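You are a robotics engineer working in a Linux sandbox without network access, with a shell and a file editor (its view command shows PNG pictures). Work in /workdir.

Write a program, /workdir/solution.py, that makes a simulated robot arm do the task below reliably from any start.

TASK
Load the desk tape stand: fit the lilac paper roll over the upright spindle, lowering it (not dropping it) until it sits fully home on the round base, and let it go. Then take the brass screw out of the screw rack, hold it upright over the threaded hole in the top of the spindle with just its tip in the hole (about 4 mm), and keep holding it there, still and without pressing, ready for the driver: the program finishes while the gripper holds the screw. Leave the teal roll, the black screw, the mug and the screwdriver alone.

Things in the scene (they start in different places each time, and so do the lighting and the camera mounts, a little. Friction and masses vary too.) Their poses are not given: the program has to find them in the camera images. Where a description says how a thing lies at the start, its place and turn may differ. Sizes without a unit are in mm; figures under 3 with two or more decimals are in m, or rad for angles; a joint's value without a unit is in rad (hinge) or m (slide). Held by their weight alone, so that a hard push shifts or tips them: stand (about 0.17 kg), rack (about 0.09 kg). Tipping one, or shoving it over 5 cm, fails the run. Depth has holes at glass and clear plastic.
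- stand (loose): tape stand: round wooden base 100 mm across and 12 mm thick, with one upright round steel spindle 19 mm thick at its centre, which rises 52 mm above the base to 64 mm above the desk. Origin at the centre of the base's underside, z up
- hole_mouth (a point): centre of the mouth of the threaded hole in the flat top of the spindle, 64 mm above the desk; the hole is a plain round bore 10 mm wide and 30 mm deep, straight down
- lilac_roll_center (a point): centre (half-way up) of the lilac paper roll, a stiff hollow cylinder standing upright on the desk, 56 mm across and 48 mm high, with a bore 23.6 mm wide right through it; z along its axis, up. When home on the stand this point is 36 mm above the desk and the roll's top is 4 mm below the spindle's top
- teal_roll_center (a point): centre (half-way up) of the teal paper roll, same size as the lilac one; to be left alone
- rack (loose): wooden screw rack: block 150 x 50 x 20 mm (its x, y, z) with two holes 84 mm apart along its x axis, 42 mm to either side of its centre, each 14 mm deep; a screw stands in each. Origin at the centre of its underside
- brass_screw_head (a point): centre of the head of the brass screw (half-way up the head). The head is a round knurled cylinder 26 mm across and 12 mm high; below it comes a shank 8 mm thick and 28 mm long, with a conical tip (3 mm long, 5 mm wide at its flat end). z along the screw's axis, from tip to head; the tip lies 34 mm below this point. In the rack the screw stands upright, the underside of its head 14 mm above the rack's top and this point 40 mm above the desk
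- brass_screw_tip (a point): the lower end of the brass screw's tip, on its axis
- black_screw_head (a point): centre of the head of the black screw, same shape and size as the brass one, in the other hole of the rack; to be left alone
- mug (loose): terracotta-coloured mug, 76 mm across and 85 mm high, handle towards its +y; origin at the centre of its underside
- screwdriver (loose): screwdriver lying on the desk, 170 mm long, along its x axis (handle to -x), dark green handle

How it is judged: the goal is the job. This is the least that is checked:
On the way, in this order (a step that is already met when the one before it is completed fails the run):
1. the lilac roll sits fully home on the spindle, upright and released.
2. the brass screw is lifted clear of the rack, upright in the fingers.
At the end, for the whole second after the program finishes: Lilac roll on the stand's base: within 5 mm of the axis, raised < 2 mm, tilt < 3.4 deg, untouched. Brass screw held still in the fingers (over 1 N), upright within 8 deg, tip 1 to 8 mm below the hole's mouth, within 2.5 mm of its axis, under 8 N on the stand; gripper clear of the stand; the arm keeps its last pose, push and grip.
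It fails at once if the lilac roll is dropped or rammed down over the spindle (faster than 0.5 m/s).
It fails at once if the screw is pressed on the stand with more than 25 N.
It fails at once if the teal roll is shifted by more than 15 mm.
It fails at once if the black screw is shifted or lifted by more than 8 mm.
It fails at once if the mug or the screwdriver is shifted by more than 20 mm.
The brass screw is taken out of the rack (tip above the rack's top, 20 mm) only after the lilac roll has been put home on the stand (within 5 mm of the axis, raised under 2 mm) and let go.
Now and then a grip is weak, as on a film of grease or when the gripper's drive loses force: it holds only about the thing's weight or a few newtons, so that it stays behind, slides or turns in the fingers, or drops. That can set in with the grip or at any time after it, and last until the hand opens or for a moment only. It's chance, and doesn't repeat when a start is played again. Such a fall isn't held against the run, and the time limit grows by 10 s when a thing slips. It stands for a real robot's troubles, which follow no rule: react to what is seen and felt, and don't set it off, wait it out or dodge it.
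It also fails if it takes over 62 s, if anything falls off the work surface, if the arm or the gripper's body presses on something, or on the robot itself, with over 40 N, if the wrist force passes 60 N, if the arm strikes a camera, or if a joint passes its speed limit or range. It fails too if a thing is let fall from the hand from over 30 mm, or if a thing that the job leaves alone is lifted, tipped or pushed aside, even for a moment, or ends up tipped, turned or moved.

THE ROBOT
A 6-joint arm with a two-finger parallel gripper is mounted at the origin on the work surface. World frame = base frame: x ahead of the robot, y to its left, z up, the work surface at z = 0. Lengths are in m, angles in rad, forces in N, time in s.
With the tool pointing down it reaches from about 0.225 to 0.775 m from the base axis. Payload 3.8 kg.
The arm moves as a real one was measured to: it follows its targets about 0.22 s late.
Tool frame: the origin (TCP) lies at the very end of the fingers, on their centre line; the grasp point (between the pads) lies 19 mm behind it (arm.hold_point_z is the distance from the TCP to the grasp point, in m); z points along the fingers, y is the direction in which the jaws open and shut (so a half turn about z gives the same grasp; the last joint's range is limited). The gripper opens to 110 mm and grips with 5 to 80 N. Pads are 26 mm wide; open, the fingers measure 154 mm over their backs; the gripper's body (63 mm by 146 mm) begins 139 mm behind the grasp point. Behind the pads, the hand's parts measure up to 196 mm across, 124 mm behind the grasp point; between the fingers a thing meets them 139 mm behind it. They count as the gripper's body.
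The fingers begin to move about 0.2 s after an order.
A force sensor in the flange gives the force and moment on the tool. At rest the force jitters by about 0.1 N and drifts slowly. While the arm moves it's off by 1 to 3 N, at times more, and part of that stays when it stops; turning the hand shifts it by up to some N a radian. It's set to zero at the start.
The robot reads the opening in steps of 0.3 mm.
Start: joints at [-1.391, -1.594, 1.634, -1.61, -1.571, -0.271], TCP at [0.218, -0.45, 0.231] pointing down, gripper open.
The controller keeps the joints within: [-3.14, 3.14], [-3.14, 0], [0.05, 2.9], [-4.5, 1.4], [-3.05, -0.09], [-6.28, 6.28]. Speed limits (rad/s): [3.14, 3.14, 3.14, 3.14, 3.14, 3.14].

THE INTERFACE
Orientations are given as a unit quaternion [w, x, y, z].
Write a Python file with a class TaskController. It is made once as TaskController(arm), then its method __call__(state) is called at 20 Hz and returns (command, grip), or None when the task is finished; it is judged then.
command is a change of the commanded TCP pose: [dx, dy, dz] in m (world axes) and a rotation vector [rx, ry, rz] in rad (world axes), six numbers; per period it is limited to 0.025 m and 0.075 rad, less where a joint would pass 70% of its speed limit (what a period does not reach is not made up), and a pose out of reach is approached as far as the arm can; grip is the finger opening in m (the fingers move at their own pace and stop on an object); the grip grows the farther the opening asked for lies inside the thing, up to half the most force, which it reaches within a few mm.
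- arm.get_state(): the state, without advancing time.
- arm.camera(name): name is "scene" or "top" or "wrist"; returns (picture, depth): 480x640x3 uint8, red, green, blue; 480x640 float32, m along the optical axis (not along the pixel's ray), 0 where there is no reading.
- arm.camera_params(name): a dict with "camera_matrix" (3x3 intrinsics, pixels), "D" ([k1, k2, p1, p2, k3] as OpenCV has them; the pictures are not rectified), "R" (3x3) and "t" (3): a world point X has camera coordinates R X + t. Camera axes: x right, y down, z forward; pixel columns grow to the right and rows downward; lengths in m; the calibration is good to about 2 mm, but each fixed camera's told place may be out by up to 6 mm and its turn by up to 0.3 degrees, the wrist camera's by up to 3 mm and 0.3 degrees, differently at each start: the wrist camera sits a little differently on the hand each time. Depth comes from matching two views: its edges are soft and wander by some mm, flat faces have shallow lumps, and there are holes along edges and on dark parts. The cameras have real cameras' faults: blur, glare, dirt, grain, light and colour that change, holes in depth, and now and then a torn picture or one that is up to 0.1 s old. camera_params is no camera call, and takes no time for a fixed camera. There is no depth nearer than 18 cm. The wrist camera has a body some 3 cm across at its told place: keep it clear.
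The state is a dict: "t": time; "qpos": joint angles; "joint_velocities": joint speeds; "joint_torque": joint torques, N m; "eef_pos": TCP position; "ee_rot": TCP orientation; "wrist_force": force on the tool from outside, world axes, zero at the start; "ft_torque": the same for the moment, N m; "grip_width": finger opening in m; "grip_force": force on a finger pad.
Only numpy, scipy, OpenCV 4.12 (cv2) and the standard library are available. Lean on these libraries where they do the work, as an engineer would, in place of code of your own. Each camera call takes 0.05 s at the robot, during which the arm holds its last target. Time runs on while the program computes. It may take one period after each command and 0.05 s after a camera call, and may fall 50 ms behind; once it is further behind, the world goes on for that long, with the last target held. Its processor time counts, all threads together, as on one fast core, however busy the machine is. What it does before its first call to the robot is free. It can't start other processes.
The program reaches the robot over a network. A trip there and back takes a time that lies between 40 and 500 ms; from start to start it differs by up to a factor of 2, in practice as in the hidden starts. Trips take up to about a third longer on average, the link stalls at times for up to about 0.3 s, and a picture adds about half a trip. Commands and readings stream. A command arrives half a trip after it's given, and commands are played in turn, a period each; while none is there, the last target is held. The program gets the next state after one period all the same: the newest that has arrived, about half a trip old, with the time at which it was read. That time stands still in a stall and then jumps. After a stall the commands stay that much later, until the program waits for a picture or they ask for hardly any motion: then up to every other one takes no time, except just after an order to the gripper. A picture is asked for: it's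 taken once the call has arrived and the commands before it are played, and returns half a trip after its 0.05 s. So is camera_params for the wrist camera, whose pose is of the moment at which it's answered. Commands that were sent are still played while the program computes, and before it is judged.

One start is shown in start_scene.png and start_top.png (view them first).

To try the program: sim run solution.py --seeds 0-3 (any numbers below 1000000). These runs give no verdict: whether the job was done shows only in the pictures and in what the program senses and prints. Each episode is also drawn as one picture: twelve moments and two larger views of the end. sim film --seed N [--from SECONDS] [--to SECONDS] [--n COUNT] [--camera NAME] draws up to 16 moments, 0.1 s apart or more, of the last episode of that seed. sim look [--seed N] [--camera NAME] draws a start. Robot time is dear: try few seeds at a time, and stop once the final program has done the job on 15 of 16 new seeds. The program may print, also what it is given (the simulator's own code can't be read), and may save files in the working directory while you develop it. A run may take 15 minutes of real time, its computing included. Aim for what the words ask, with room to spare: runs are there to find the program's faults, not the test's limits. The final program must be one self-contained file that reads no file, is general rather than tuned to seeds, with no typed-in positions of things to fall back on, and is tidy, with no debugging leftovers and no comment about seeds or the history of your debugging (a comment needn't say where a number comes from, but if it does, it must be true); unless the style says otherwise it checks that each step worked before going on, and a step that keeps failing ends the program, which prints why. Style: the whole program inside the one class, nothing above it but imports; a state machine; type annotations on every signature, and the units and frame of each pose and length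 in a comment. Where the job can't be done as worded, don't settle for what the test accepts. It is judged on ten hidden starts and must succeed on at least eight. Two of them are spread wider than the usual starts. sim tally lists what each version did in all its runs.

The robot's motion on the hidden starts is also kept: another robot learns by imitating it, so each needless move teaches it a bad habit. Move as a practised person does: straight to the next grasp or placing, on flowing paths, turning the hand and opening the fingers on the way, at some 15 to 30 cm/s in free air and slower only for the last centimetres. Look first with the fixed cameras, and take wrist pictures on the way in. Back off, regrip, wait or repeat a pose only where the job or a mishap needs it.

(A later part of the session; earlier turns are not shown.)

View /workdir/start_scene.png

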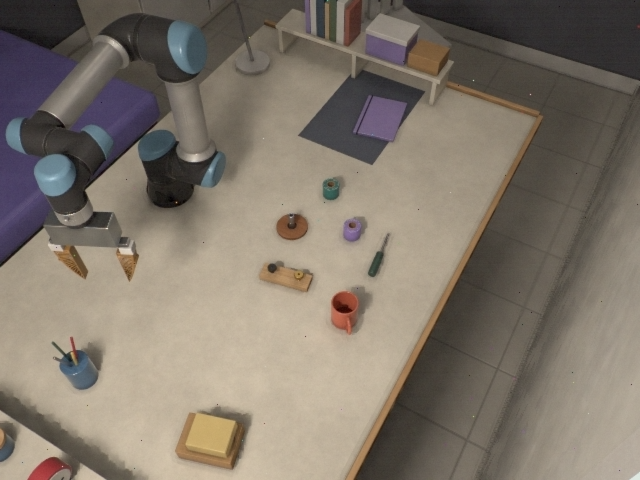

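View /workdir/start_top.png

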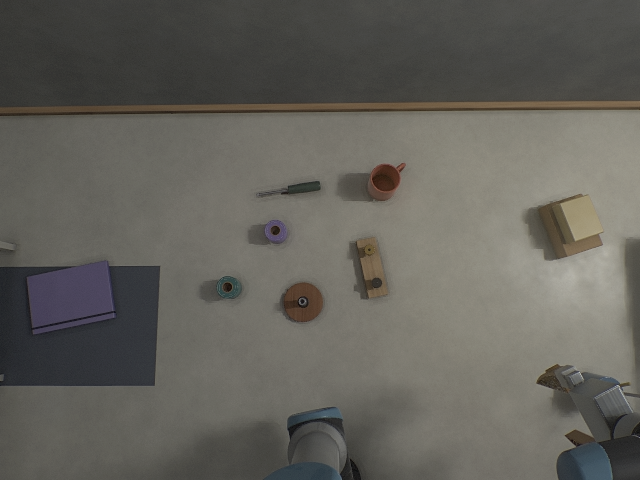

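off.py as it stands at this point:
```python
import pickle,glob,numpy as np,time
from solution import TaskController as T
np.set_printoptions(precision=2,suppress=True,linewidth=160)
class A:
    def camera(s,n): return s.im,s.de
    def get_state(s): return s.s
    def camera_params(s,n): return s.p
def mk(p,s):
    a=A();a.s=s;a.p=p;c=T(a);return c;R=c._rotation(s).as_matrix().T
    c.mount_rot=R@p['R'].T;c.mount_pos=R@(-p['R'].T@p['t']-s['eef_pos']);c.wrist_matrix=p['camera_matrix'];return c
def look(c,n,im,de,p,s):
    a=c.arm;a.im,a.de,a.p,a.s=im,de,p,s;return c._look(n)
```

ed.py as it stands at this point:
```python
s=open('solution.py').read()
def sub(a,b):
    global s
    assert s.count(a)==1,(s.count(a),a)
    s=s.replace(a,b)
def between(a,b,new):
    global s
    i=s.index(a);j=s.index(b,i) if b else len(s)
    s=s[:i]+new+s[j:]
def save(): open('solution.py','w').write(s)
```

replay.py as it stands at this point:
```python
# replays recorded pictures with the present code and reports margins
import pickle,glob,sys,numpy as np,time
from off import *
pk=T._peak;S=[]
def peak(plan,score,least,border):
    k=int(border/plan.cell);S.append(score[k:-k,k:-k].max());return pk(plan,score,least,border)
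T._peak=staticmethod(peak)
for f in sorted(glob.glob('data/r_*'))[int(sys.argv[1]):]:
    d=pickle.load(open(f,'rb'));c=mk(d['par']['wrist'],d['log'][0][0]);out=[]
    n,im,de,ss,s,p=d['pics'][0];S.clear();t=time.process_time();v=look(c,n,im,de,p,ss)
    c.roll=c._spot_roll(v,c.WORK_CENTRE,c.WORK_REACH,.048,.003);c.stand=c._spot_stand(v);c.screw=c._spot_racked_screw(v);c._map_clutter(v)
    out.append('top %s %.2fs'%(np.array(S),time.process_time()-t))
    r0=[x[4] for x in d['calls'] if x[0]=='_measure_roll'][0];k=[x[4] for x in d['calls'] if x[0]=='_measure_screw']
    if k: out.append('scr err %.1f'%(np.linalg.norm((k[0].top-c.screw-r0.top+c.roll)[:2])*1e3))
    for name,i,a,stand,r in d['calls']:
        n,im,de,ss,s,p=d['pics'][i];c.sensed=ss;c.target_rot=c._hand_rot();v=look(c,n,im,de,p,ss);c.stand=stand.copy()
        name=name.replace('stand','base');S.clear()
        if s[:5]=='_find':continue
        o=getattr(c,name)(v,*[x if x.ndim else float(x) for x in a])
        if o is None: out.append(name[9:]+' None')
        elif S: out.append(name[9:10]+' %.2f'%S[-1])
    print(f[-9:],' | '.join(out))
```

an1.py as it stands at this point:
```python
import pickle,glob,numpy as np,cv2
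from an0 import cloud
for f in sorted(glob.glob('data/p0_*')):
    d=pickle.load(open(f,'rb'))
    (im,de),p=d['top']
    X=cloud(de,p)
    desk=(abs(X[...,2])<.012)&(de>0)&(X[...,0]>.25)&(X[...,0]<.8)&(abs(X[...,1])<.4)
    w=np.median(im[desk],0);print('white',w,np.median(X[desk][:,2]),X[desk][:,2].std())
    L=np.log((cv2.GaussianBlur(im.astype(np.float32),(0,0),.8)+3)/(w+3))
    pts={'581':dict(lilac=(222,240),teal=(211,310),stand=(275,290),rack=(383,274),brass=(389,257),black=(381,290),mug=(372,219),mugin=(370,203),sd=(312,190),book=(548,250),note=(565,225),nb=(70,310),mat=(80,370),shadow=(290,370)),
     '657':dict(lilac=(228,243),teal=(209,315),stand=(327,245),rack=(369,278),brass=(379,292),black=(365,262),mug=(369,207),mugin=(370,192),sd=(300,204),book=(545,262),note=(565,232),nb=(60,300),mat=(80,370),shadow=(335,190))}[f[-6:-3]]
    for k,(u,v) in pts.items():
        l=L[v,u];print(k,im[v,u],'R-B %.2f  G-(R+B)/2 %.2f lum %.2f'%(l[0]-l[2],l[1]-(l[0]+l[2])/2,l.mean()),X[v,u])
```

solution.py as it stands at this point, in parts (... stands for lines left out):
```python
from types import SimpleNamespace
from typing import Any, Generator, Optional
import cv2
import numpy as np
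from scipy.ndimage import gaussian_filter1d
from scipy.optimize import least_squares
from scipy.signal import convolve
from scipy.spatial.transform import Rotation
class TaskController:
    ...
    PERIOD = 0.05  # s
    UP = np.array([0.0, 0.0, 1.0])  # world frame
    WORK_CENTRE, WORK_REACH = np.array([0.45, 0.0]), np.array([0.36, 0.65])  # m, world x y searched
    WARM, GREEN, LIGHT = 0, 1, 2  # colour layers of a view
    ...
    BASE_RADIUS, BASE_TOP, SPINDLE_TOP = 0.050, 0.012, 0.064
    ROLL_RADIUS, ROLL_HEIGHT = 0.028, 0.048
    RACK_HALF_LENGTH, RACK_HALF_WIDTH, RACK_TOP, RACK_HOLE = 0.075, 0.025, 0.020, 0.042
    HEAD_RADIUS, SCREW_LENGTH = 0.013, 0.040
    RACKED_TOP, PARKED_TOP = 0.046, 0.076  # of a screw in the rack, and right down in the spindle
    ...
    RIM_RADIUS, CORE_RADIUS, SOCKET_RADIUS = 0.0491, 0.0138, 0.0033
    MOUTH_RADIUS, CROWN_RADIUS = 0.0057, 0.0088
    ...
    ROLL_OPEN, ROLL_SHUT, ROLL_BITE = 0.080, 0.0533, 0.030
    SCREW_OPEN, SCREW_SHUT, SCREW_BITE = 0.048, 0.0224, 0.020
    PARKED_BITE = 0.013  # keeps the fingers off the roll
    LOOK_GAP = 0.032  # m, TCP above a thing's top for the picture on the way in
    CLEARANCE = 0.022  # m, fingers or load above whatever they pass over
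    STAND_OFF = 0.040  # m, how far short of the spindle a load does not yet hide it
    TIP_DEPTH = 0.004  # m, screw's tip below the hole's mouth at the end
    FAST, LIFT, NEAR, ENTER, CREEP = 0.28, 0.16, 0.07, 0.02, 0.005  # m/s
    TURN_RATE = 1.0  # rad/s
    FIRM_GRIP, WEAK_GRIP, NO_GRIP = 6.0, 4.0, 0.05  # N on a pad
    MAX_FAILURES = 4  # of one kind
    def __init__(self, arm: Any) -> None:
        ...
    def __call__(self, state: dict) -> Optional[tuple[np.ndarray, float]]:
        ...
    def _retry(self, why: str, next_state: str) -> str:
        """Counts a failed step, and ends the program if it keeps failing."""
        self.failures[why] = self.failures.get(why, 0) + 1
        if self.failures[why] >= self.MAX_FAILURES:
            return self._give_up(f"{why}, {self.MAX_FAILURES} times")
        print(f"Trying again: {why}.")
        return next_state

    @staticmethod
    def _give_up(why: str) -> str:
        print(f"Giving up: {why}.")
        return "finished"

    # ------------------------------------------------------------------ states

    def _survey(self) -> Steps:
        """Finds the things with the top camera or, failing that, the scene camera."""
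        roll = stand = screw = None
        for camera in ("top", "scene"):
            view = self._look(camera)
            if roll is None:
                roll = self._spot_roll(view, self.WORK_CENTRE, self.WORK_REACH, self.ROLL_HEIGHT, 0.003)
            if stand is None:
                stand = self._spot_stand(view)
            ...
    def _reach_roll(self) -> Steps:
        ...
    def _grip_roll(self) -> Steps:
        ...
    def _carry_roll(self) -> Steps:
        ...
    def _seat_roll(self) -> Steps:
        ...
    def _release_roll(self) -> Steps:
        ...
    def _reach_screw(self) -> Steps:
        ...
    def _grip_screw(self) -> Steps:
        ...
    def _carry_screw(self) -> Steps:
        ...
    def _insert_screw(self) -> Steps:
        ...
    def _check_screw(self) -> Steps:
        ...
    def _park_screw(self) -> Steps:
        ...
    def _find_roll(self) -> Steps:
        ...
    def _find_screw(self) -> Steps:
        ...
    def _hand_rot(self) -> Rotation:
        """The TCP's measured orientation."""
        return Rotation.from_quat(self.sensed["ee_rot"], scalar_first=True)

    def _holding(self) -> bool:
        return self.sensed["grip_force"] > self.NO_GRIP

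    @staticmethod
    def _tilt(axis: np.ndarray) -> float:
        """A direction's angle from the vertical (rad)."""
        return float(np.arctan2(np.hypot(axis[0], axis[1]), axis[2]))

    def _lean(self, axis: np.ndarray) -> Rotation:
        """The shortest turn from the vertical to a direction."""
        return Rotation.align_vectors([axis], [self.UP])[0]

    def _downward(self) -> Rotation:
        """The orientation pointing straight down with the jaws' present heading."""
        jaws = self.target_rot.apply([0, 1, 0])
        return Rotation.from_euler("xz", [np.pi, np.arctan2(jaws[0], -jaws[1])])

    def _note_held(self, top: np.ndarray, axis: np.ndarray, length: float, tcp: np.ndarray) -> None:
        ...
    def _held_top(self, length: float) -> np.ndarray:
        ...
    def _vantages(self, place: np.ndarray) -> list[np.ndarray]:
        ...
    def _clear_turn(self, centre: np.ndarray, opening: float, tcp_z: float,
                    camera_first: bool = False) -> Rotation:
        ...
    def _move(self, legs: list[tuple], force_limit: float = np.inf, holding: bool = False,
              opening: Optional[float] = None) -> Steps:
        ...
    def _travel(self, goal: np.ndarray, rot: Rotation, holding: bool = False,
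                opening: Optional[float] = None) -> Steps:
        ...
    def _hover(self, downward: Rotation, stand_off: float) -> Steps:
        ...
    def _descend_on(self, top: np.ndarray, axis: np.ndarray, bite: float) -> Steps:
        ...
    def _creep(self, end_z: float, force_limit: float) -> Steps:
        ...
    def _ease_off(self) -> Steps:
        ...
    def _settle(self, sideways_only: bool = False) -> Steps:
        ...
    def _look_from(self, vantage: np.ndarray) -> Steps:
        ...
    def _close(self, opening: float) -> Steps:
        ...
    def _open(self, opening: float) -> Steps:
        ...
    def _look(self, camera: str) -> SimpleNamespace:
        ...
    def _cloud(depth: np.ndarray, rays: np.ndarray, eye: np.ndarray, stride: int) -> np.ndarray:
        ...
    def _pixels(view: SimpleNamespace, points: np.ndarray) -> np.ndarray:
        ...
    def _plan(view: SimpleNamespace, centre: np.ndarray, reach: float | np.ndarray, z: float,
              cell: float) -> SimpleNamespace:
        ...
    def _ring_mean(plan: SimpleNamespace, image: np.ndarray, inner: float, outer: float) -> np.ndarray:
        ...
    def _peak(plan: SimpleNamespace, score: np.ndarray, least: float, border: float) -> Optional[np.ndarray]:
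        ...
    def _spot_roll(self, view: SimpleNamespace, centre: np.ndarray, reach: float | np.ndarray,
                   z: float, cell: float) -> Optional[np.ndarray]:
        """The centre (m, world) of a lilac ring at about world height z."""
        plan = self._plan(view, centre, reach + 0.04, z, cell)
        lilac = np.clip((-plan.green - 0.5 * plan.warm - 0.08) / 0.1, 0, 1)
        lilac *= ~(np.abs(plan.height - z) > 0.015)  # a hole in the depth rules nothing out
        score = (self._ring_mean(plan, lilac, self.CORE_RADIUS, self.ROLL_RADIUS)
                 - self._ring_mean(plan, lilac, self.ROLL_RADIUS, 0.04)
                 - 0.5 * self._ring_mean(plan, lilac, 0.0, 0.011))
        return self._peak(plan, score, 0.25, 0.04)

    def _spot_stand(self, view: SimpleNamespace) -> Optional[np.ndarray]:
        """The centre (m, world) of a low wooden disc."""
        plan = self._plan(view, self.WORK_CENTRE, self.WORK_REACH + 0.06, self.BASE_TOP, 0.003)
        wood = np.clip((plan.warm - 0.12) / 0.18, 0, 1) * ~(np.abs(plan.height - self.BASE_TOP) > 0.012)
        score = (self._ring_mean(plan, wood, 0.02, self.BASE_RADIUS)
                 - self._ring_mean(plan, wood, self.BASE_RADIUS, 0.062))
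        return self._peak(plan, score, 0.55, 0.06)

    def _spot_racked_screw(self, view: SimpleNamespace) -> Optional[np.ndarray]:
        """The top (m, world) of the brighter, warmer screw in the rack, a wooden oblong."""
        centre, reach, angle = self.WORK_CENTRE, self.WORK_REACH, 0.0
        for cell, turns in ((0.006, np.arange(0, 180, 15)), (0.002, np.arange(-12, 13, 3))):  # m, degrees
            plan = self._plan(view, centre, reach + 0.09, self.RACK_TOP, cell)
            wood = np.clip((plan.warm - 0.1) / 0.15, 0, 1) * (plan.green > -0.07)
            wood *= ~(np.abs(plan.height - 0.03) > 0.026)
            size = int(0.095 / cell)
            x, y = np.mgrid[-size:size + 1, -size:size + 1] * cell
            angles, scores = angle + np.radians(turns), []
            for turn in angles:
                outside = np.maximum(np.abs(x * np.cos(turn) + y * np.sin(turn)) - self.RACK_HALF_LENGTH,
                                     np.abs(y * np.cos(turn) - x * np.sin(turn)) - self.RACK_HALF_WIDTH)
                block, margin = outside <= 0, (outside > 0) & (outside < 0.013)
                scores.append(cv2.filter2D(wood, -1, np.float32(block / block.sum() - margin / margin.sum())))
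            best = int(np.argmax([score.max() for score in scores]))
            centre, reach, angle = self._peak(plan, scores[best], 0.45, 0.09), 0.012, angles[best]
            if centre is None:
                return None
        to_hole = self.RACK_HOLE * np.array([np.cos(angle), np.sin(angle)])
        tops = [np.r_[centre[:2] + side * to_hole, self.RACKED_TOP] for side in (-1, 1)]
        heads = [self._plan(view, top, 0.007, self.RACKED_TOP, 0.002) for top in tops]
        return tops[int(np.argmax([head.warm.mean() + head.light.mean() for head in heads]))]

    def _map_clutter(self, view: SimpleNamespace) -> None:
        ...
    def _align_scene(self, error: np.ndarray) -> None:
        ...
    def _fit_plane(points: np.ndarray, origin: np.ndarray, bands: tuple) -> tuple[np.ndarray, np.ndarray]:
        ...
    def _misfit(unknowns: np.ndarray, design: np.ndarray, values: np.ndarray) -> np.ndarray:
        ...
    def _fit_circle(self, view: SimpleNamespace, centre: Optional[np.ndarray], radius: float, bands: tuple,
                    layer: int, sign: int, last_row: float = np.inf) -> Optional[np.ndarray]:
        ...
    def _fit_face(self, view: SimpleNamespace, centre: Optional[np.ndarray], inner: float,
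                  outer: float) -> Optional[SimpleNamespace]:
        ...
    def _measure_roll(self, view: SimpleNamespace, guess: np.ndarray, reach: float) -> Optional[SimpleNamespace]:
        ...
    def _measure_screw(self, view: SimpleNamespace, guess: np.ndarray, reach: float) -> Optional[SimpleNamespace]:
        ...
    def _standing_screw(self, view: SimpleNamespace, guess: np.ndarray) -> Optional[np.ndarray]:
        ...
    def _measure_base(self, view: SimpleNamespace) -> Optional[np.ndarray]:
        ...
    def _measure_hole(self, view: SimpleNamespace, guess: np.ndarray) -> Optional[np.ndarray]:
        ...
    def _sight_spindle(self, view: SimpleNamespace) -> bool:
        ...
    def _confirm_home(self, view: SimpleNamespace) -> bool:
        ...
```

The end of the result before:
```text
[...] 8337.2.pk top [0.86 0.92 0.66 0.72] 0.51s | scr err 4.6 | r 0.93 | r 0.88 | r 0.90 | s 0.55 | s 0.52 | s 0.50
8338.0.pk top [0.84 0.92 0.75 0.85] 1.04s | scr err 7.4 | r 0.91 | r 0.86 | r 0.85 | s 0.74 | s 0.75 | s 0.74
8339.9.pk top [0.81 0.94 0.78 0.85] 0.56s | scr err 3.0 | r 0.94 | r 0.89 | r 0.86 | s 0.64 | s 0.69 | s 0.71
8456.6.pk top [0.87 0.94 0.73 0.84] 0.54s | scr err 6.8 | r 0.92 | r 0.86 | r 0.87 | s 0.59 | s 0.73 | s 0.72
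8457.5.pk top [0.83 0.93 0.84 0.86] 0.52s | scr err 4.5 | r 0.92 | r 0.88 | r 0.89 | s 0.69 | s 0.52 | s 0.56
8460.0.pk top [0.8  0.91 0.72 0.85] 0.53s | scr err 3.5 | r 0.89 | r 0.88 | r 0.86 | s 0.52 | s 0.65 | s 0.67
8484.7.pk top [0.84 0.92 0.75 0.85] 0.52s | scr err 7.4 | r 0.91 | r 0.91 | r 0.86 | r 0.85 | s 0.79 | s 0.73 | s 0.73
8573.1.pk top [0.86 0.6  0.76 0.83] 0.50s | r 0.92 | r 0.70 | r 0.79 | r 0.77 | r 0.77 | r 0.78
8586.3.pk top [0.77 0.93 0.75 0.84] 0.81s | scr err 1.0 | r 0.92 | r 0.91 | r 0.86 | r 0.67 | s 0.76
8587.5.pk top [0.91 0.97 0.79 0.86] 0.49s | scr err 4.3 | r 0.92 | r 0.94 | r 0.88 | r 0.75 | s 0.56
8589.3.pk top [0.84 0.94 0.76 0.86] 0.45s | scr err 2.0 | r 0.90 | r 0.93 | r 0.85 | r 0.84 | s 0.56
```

```bash
cd /workdir; cat > off5.py <<'E'
import pickle,glob,sys,numpy as np,cv2
from off import *
pk=T._peak;S=[]
def peak(plan,score,least,border):
    k=int(border/plan.cell);s=score[k:-k,k:-k].copy();i=np.unravel_index(s.argmax(),s.shape);a=s.max()
    y,x=np.ogrid[:s.shape[0],:s.shape[1]];s[np.hypot(y-i[0],x-i[1])*plan.cell<.09]=-1
    S.append('%.2f/%.2f'%(a,s.max()));return pk(plan,score,least,border)
T._peak=staticmethod(peak)
for f in sorted(glob.glob('data/r_*')):
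    d=pickle.load(open(f,'rb'));c=mk(d['par']['wrist'],d['log'][0][0])
    n,im,de,ss,s,p=d['pics'][0];S.clear();v=look(c,n,im,de,p,ss)
    c._spot_roll(v,c.WORK_CENTRE,c.WORK_REACH,.048,.003);st=c._spot_stand(v);c._spot_racked_screw(v);print(f[-9:],S[:3])
    if '8573' in f:
        pl=c._plan(v,st,.2,.012,.001);g=lambda a,lo,hi:np.clip((np.nan_to_num(a,nan=-9)-lo)/(hi-lo)*255,0,255).astype(np.uint8)
        cv2.imwrite('m.png',np.hstack([g(pl.light,0,1.5),g(pl.warm,-.2,.6),g(pl.height,-.02,.06)]))
E
python3 off5.py
```

View /workdir/m.png

```text
8061.9.pk ['0.85/0.18', '0.94/0.35', '0.80/0.37']
8063.6.pk ['0.89/0.05', '0.90/0.30', '0.73/0.57']
8065.1.pk ['0.85/0.07', '0.90/0.35', '0.81/0.35']
8287.7.pk ['0.85/0.12', '0.92/0.37', '0.79/0.61']
8288.6.pk ['0.80/0.11', '0.94/0.34', '0.82/0.55']
8291.1.pk ['0.83/0.09', '0.94/0.37', '0.74/0.47']
8295.4.pk ['0.87/0.15', '0.94/0.36', '0.73/0.68']
8334.4.pk ['0.82/0.07', '0.94/0.36', '0.72/0.33']
8337.2.pk ['0.86/0.05', '0.92/0.32', '0.66/0.33']
8338.0.pk ['0.84/0.05', '0.92/0.37', '0.75/0.68']
8339.9.pk ['0.81/0.07', '0.94/0.34', '0.78/0.62']
8456.6.pk ['0.87/0.15', '0.94/0.36', '0.73/0.68']
8457.5.pk ['0.83/0.10', '0.93/0.37', '0.84/0.48']
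8460.0.pk ['0.80/0.12', '0.91/0.36', '0.72/0.64']
8484.7.pk ['0.84/0.05', '0.92/0.37', '0.75/0.68']
8573.1.pk ['0.86/0.10', '0.60/0.33', '0.76/0.61']
8586.3.pk ['0.77/0.13', '0.93/0.34', '0.75/0.47']
8587.5.pk ['0.91/0.08', '0.97/0.40', '0.79/0.63']
8589.3.pk ['0.84/0.13', '0.94/0.37', '0.76/0.50']
```

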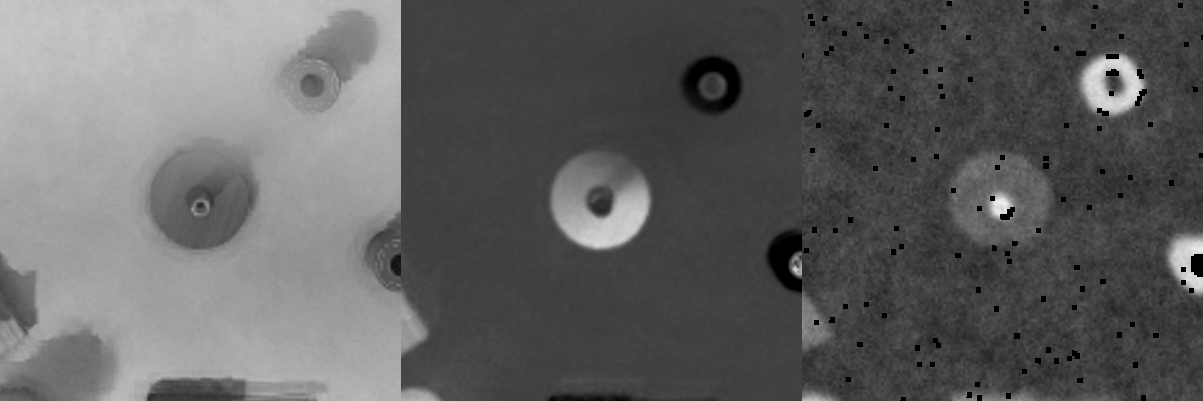

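```bash
cd /workdir; python3 - <<'E'
from ed import *
sub("""        lilac = np.clip((-plan.green - 0.5 * plan.warm - 0.08) / 0.1, 0, 1)
        lilac *= ~(np.abs(plan.height - z) > 0.015)  # a hole in the depth rules nothing out
""","""        lilac = self._match(plan, (-plan.green - 0.5 * plan.warm - 0.04) / 0.08, z - 0.012, z + 0.012)
""")
sub("""        wood = np.clip((plan.warm - 0.12) / 0.18, 0, 1) * ~(np.abs(plan.height - self.BASE_TOP) > 0.012)
""","""        wood = self._match(plan, (plan.warm - 0.06) / 0.12, 0.004, 0.022)
""")
sub("""            wood = np.clip((plan.warm - 0.1) / 0.15, 0, 1) * (plan.green > -0.07)
            wood *= ~(np.abs(plan.height - 0.03) > 0.026)
""","""            wood = self._match(plan, (plan.warm - 0.06) / 0.1 * (plan.green > -0.07), 0.010, 0.052)
            raised = np.maximum(wood, np.abs(plan.height) > 0.010)
""")
sub("""                scores.append(cv2.filter2D(wood, -1, np.float32(block / block.sum() - margin / margin.sum())))
""","""                scores.append(cv2.filter2D(wood, -1, np.float32(block / block.sum()))
                              - cv2.filter2D(raised, -1, np.float32(margin / margin.sum())))
""")
sub("""    @staticmethod
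    def _ring_mean(""",'''    @staticmethod
    def _match(plan: SimpleNamespace, colour: np.ndarray, low: float, high: float) -> np.ndarray:
        """How well (0 to 1) each cell fits a colour and lies between world heights low and high (m).

        A hole in the depth rules nothing out.
        """
        return np.clip(colour, 0, 1) * ~((plan.height < low) | (plan.height > high))

    @staticmethod
    def _ring_mean(''')
save()
s=open('off5.py').read()
s=s.replace("S.append('%.2f/%.2f'%(a,s.max()))","S.append('%.2f/%.2f %s'%(a,s.max(),plan.corner+(np.array(np.unravel_index(s.argmax(),s.shape))+k)*plan.cell))")
s+="""
for f in sorted(glob.glob('data/p0_*')):
    d=pickle.load(open(f,'rb'));c=mk(d['wrist'][1],d['s']);n='scene';S.clear();v=look(c,n,*d[n][0],d[n][1],d['s'])
    print(c._spot_roll(v,c.WORK_CENTRE,c.WORK_REACH,.048,.003),c._spot_stand(v),c._spot_racked_screw(v),S[:3])
"""
open('off5.py','w').write(s)
E
python3 off5.py; python3 replay.py 0
```

```text
8061.9.pk ['0.84/0.21 [ 0.22 -0.63]', '0.91/0.35 [ 0.56 -0.14]', '0.76/0.20 [ 0.43 -0.06]']
8063.6.pk ['0.86/0.07 [0.3  0.49]', '0.91/0.29 [ 0.44 -0.26]', '0.74/0.28 [ 0.6  -0.58]']
8065.1.pk ['0.85/0.10 [0.15 0.08]', '0.91/0.35 [ 0.54 -0.26]', '0.85/0.29 [0.62 0.09]']
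8287.7.pk ['0.80/0.17 [ 0.23 -0.62]', '0.91/0.36 [ 0.53 -0.3 ]', '0.77/0.26 [ 0.61 -0.58]']
8288.6.pk ['0.77/0.14 [ 0.21 -0.65]', '0.91/0.34 [ 0.59 -0.3 ]', '0.82/0.28 [ 0.61 -0.58]']
8291.1.pk ['0.77/0.09 [0.4  0.64]', '0.92/0.35 [ 0.48 -0.2 ]', '0.73/0.23 [ 0.41 -0.19]']
8295.4.pk ['0.85/0.15 [0.42 0.56]', '0.95/0.39 [ 0.57 -0.22]', '0.73/0.27 [ 0.61 -0.58]']
8334.4.pk ['0.72/0.08 [ 0.23 -0.62]', '0.93/0.33 [ 0.8  -0.16]', '0.69/0.26 [0.74 0.11]']
8337.2.pk ['0.82/0.08 [ 0.2  -0.65]', '0.92/0.33 [ 0.53 -0.37]', '0.72/0.24 [0.5  0.14]']
8338.0.pk ['0.80/0.10 [ 0.26 -0.61]', '0.91/0.38 [ 0.39 -0.19]', '0.74/0.33 [ 0.61 -0.58]']
8339.9.pk ['0.77/0.09 [ 0.23 -0.62]', '0.94/0.32 [ 0.44 -0.15]', '0.75/0.29 [ 0.62 -0.04]']
8456.6.pk ['0.85/0.15 [0.42 0.56]', '0.95/0.39 [ 0.57 -0.22]', '0.73/0.27 [ 0.61 -0.58]']
8457.5.pk ['0.77/0.12 [ 0.16 -0.01]', '0.92/0.39 [ 0.56 -0.25]', '0.84/0.24 [ 0.62 -0.25]']
8460.0.pk ['0.73/0.11 [0.43 0.54]', '0.89/0.34 [ 0.48 -0.33]', '0.75/0.32 [ 0.61 -0.58]']
8484.7.pk ['0.80/0.10 [ 0.26 -0.61]', '0.91/0.38 [ 0.39 -0.19]', '0.74/0.33 [ 0.61 -0.58]']
8573.1.pk ['0.84/0.13 [ 0.26 -0.62]', '0.79/0.37 [ 0.66 -0.18]', '0.73/0.31 [ 0.61 -0.58]']
8586.3.pk ['0.72/0.14 [ 0.26 -0.65]', '0.93/0.37 [ 0.52 -0.22]', '0.78/0.22 [ 0.46 -0.22]']
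8587.5.pk ['0.88/0.10 [ 0.16 -0.01]', '0.94/0.39 [ 0.64 -0.24]', '0.84/0.32 [ 0.61 -0.59]']
8589.3.pk ['0.81/0.19 [0.39 0.5 ]', '0.92/0.39 [ 0.59 -0.17]', '0.75/0.24 [0.68 0.11]']
[ 0.24 -0.65  0.05] [0.5  0.15 0.01] [ 0.57 -0.17  0.05] ['0.30/0.19 [0.12 0.06]', '0.72/0.41 [ 0.49 -0.15]', '0.71/0.21 [ 0.44 -0.14]']
[0.59 0.27 0.05] [0.61 0.02 0.01] [ 0.47 -0.14  0.05] ['0.39/0.27 [ 0.23 -0.64]', '0.77/0.44 [ 0.48 -0.13]', '0.63/0.29 [0.61 0.  ]']
8061.9.pk top [0.84 0.91 0.76 0.83] 0.76s | scr err 5.0 | r 0.89 | r 0.88 | r 0.78 | s 0.61 | s 0.53 | s 0.54
8063.6.pk top [0.86 0.91 0.74 0.85] 1.38s | scr err 2.2 | r 0.90 | r 0.81 | r 0.58 | s 0.70 | s 0.77 | s 0.77
8065.1.pk top [0.85 0.91 0.85 0.9 ] 0.72s | scr err 5.3 | r 0.91 | r 0.87 | r 0.68 | s 0.66 | s 0.61 | s 0.62
8287.7.pk top [0.8  0.91 0.77 0.8 ] 0.83s | scr err 4.5 | r 0.89 | r 0.86 | r 0.62 | s 0.68 | s 0.65 | s 0.64
8288.6.pk top [0.77 0.91 0.82 0.83] 0.74s | scr err 6.5 | r 0.88 | r 0.84 | r 0.64 | s 0.47 | s 0.54 | s 0.52
8291.1.pk top [0.77 0.92 0.73 0.85] 0.72s | scr err 1.8 | r 0.89 | r 0.85 | r 0.59 | s 0.62 | s 0.68 | s 0.67
8295.4.pk top [0.85 0.95 0.73 0.85] 0.77s | scr err 5.1 | r 0.91 | r 0.87 | r 0.82 | s 0.61 | s 0.72 | s 0.72
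8334.4.pk top [0.72 0.93 0.69 0.82] 0.74s | scr err 4.2 | r 0.90 | r 0.88 | r 0.89 | s 0.69 | s 0.66 | s 0.66
8337.2.pk top [0.82 0.92 0.72 0.77] 0.78s | scr err 4.6 | r 0.91 | r 0.88 | r 0.85 | s 0.55 | s 0.52 | s 0.50
8338.0.pk top [0.8  0.91 0.74 0.85] 0.75s | scr err 8.4 | r 0.88 | r 0.84 | r 0.83 | s 0.74 | s 0.75 | s 0.74
8339.9.pk top [0.77 0.94 0.75 0.84] 0.85s | scr err 2.4 | r 0.91 | r 0.87 | r 0.75 | s 0.64 | s 0.69 | s 0.71
8456.6.pk top [0.85 0.95 0.73 0.85] 0.98s | scr err 5.1 | r 0.89 | r 0.83 | r 0.82 | s 0.59 | s 0.73 | s 0.72
8457.5.pk top [0.77 0.92 0.84 0.87] 0.74s | scr err 2.0 | r 0.90 | r 0.86 | r 0.88 | s 0.69 | s 0.52 | s 0.56
8460.0.pk top [0.73 0.89 0.75 0.85] 0.71s | scr err 3.5 | r 0.80 | r 0.84 | r 0.77 | s 0.52 | s 0.65 | s 0.67
8484.7.pk top [0.8  0.91 0.74 0.85] 0.84s | scr err 8.4 | r 0.88 | r 0.88 | r 0.83 | r 0.83 | s 0.79 | s 0.73 | s 0.73
8573.1.pk top [0.84 0.79 0.73 0.81] 0.96s | r 0.89 | r 0.57 | r 0.79 | r 0.77 | r 0.77 | r 0.77
8586.3.pk top [0.72 0.93 0.78 0.81] 2.80s | scr err 1.7 | r 0.89 | r 0.89 | r 0.84 | r 0.52 | s 0.76
8587.5.pk top [0.88 0.94 0.84 0.88] 0.84s | scr err 2.4 | r 0.89 | r 0.91 | r 0.84 | r 0.57 | s 0.56
8589.3.pk top [0.81 0.92 0.75 0.86] 0.80s | scr err 1.1 | r 0.87 | r 0.90 | r 0.81 | r 0.76 | s 0.56
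```

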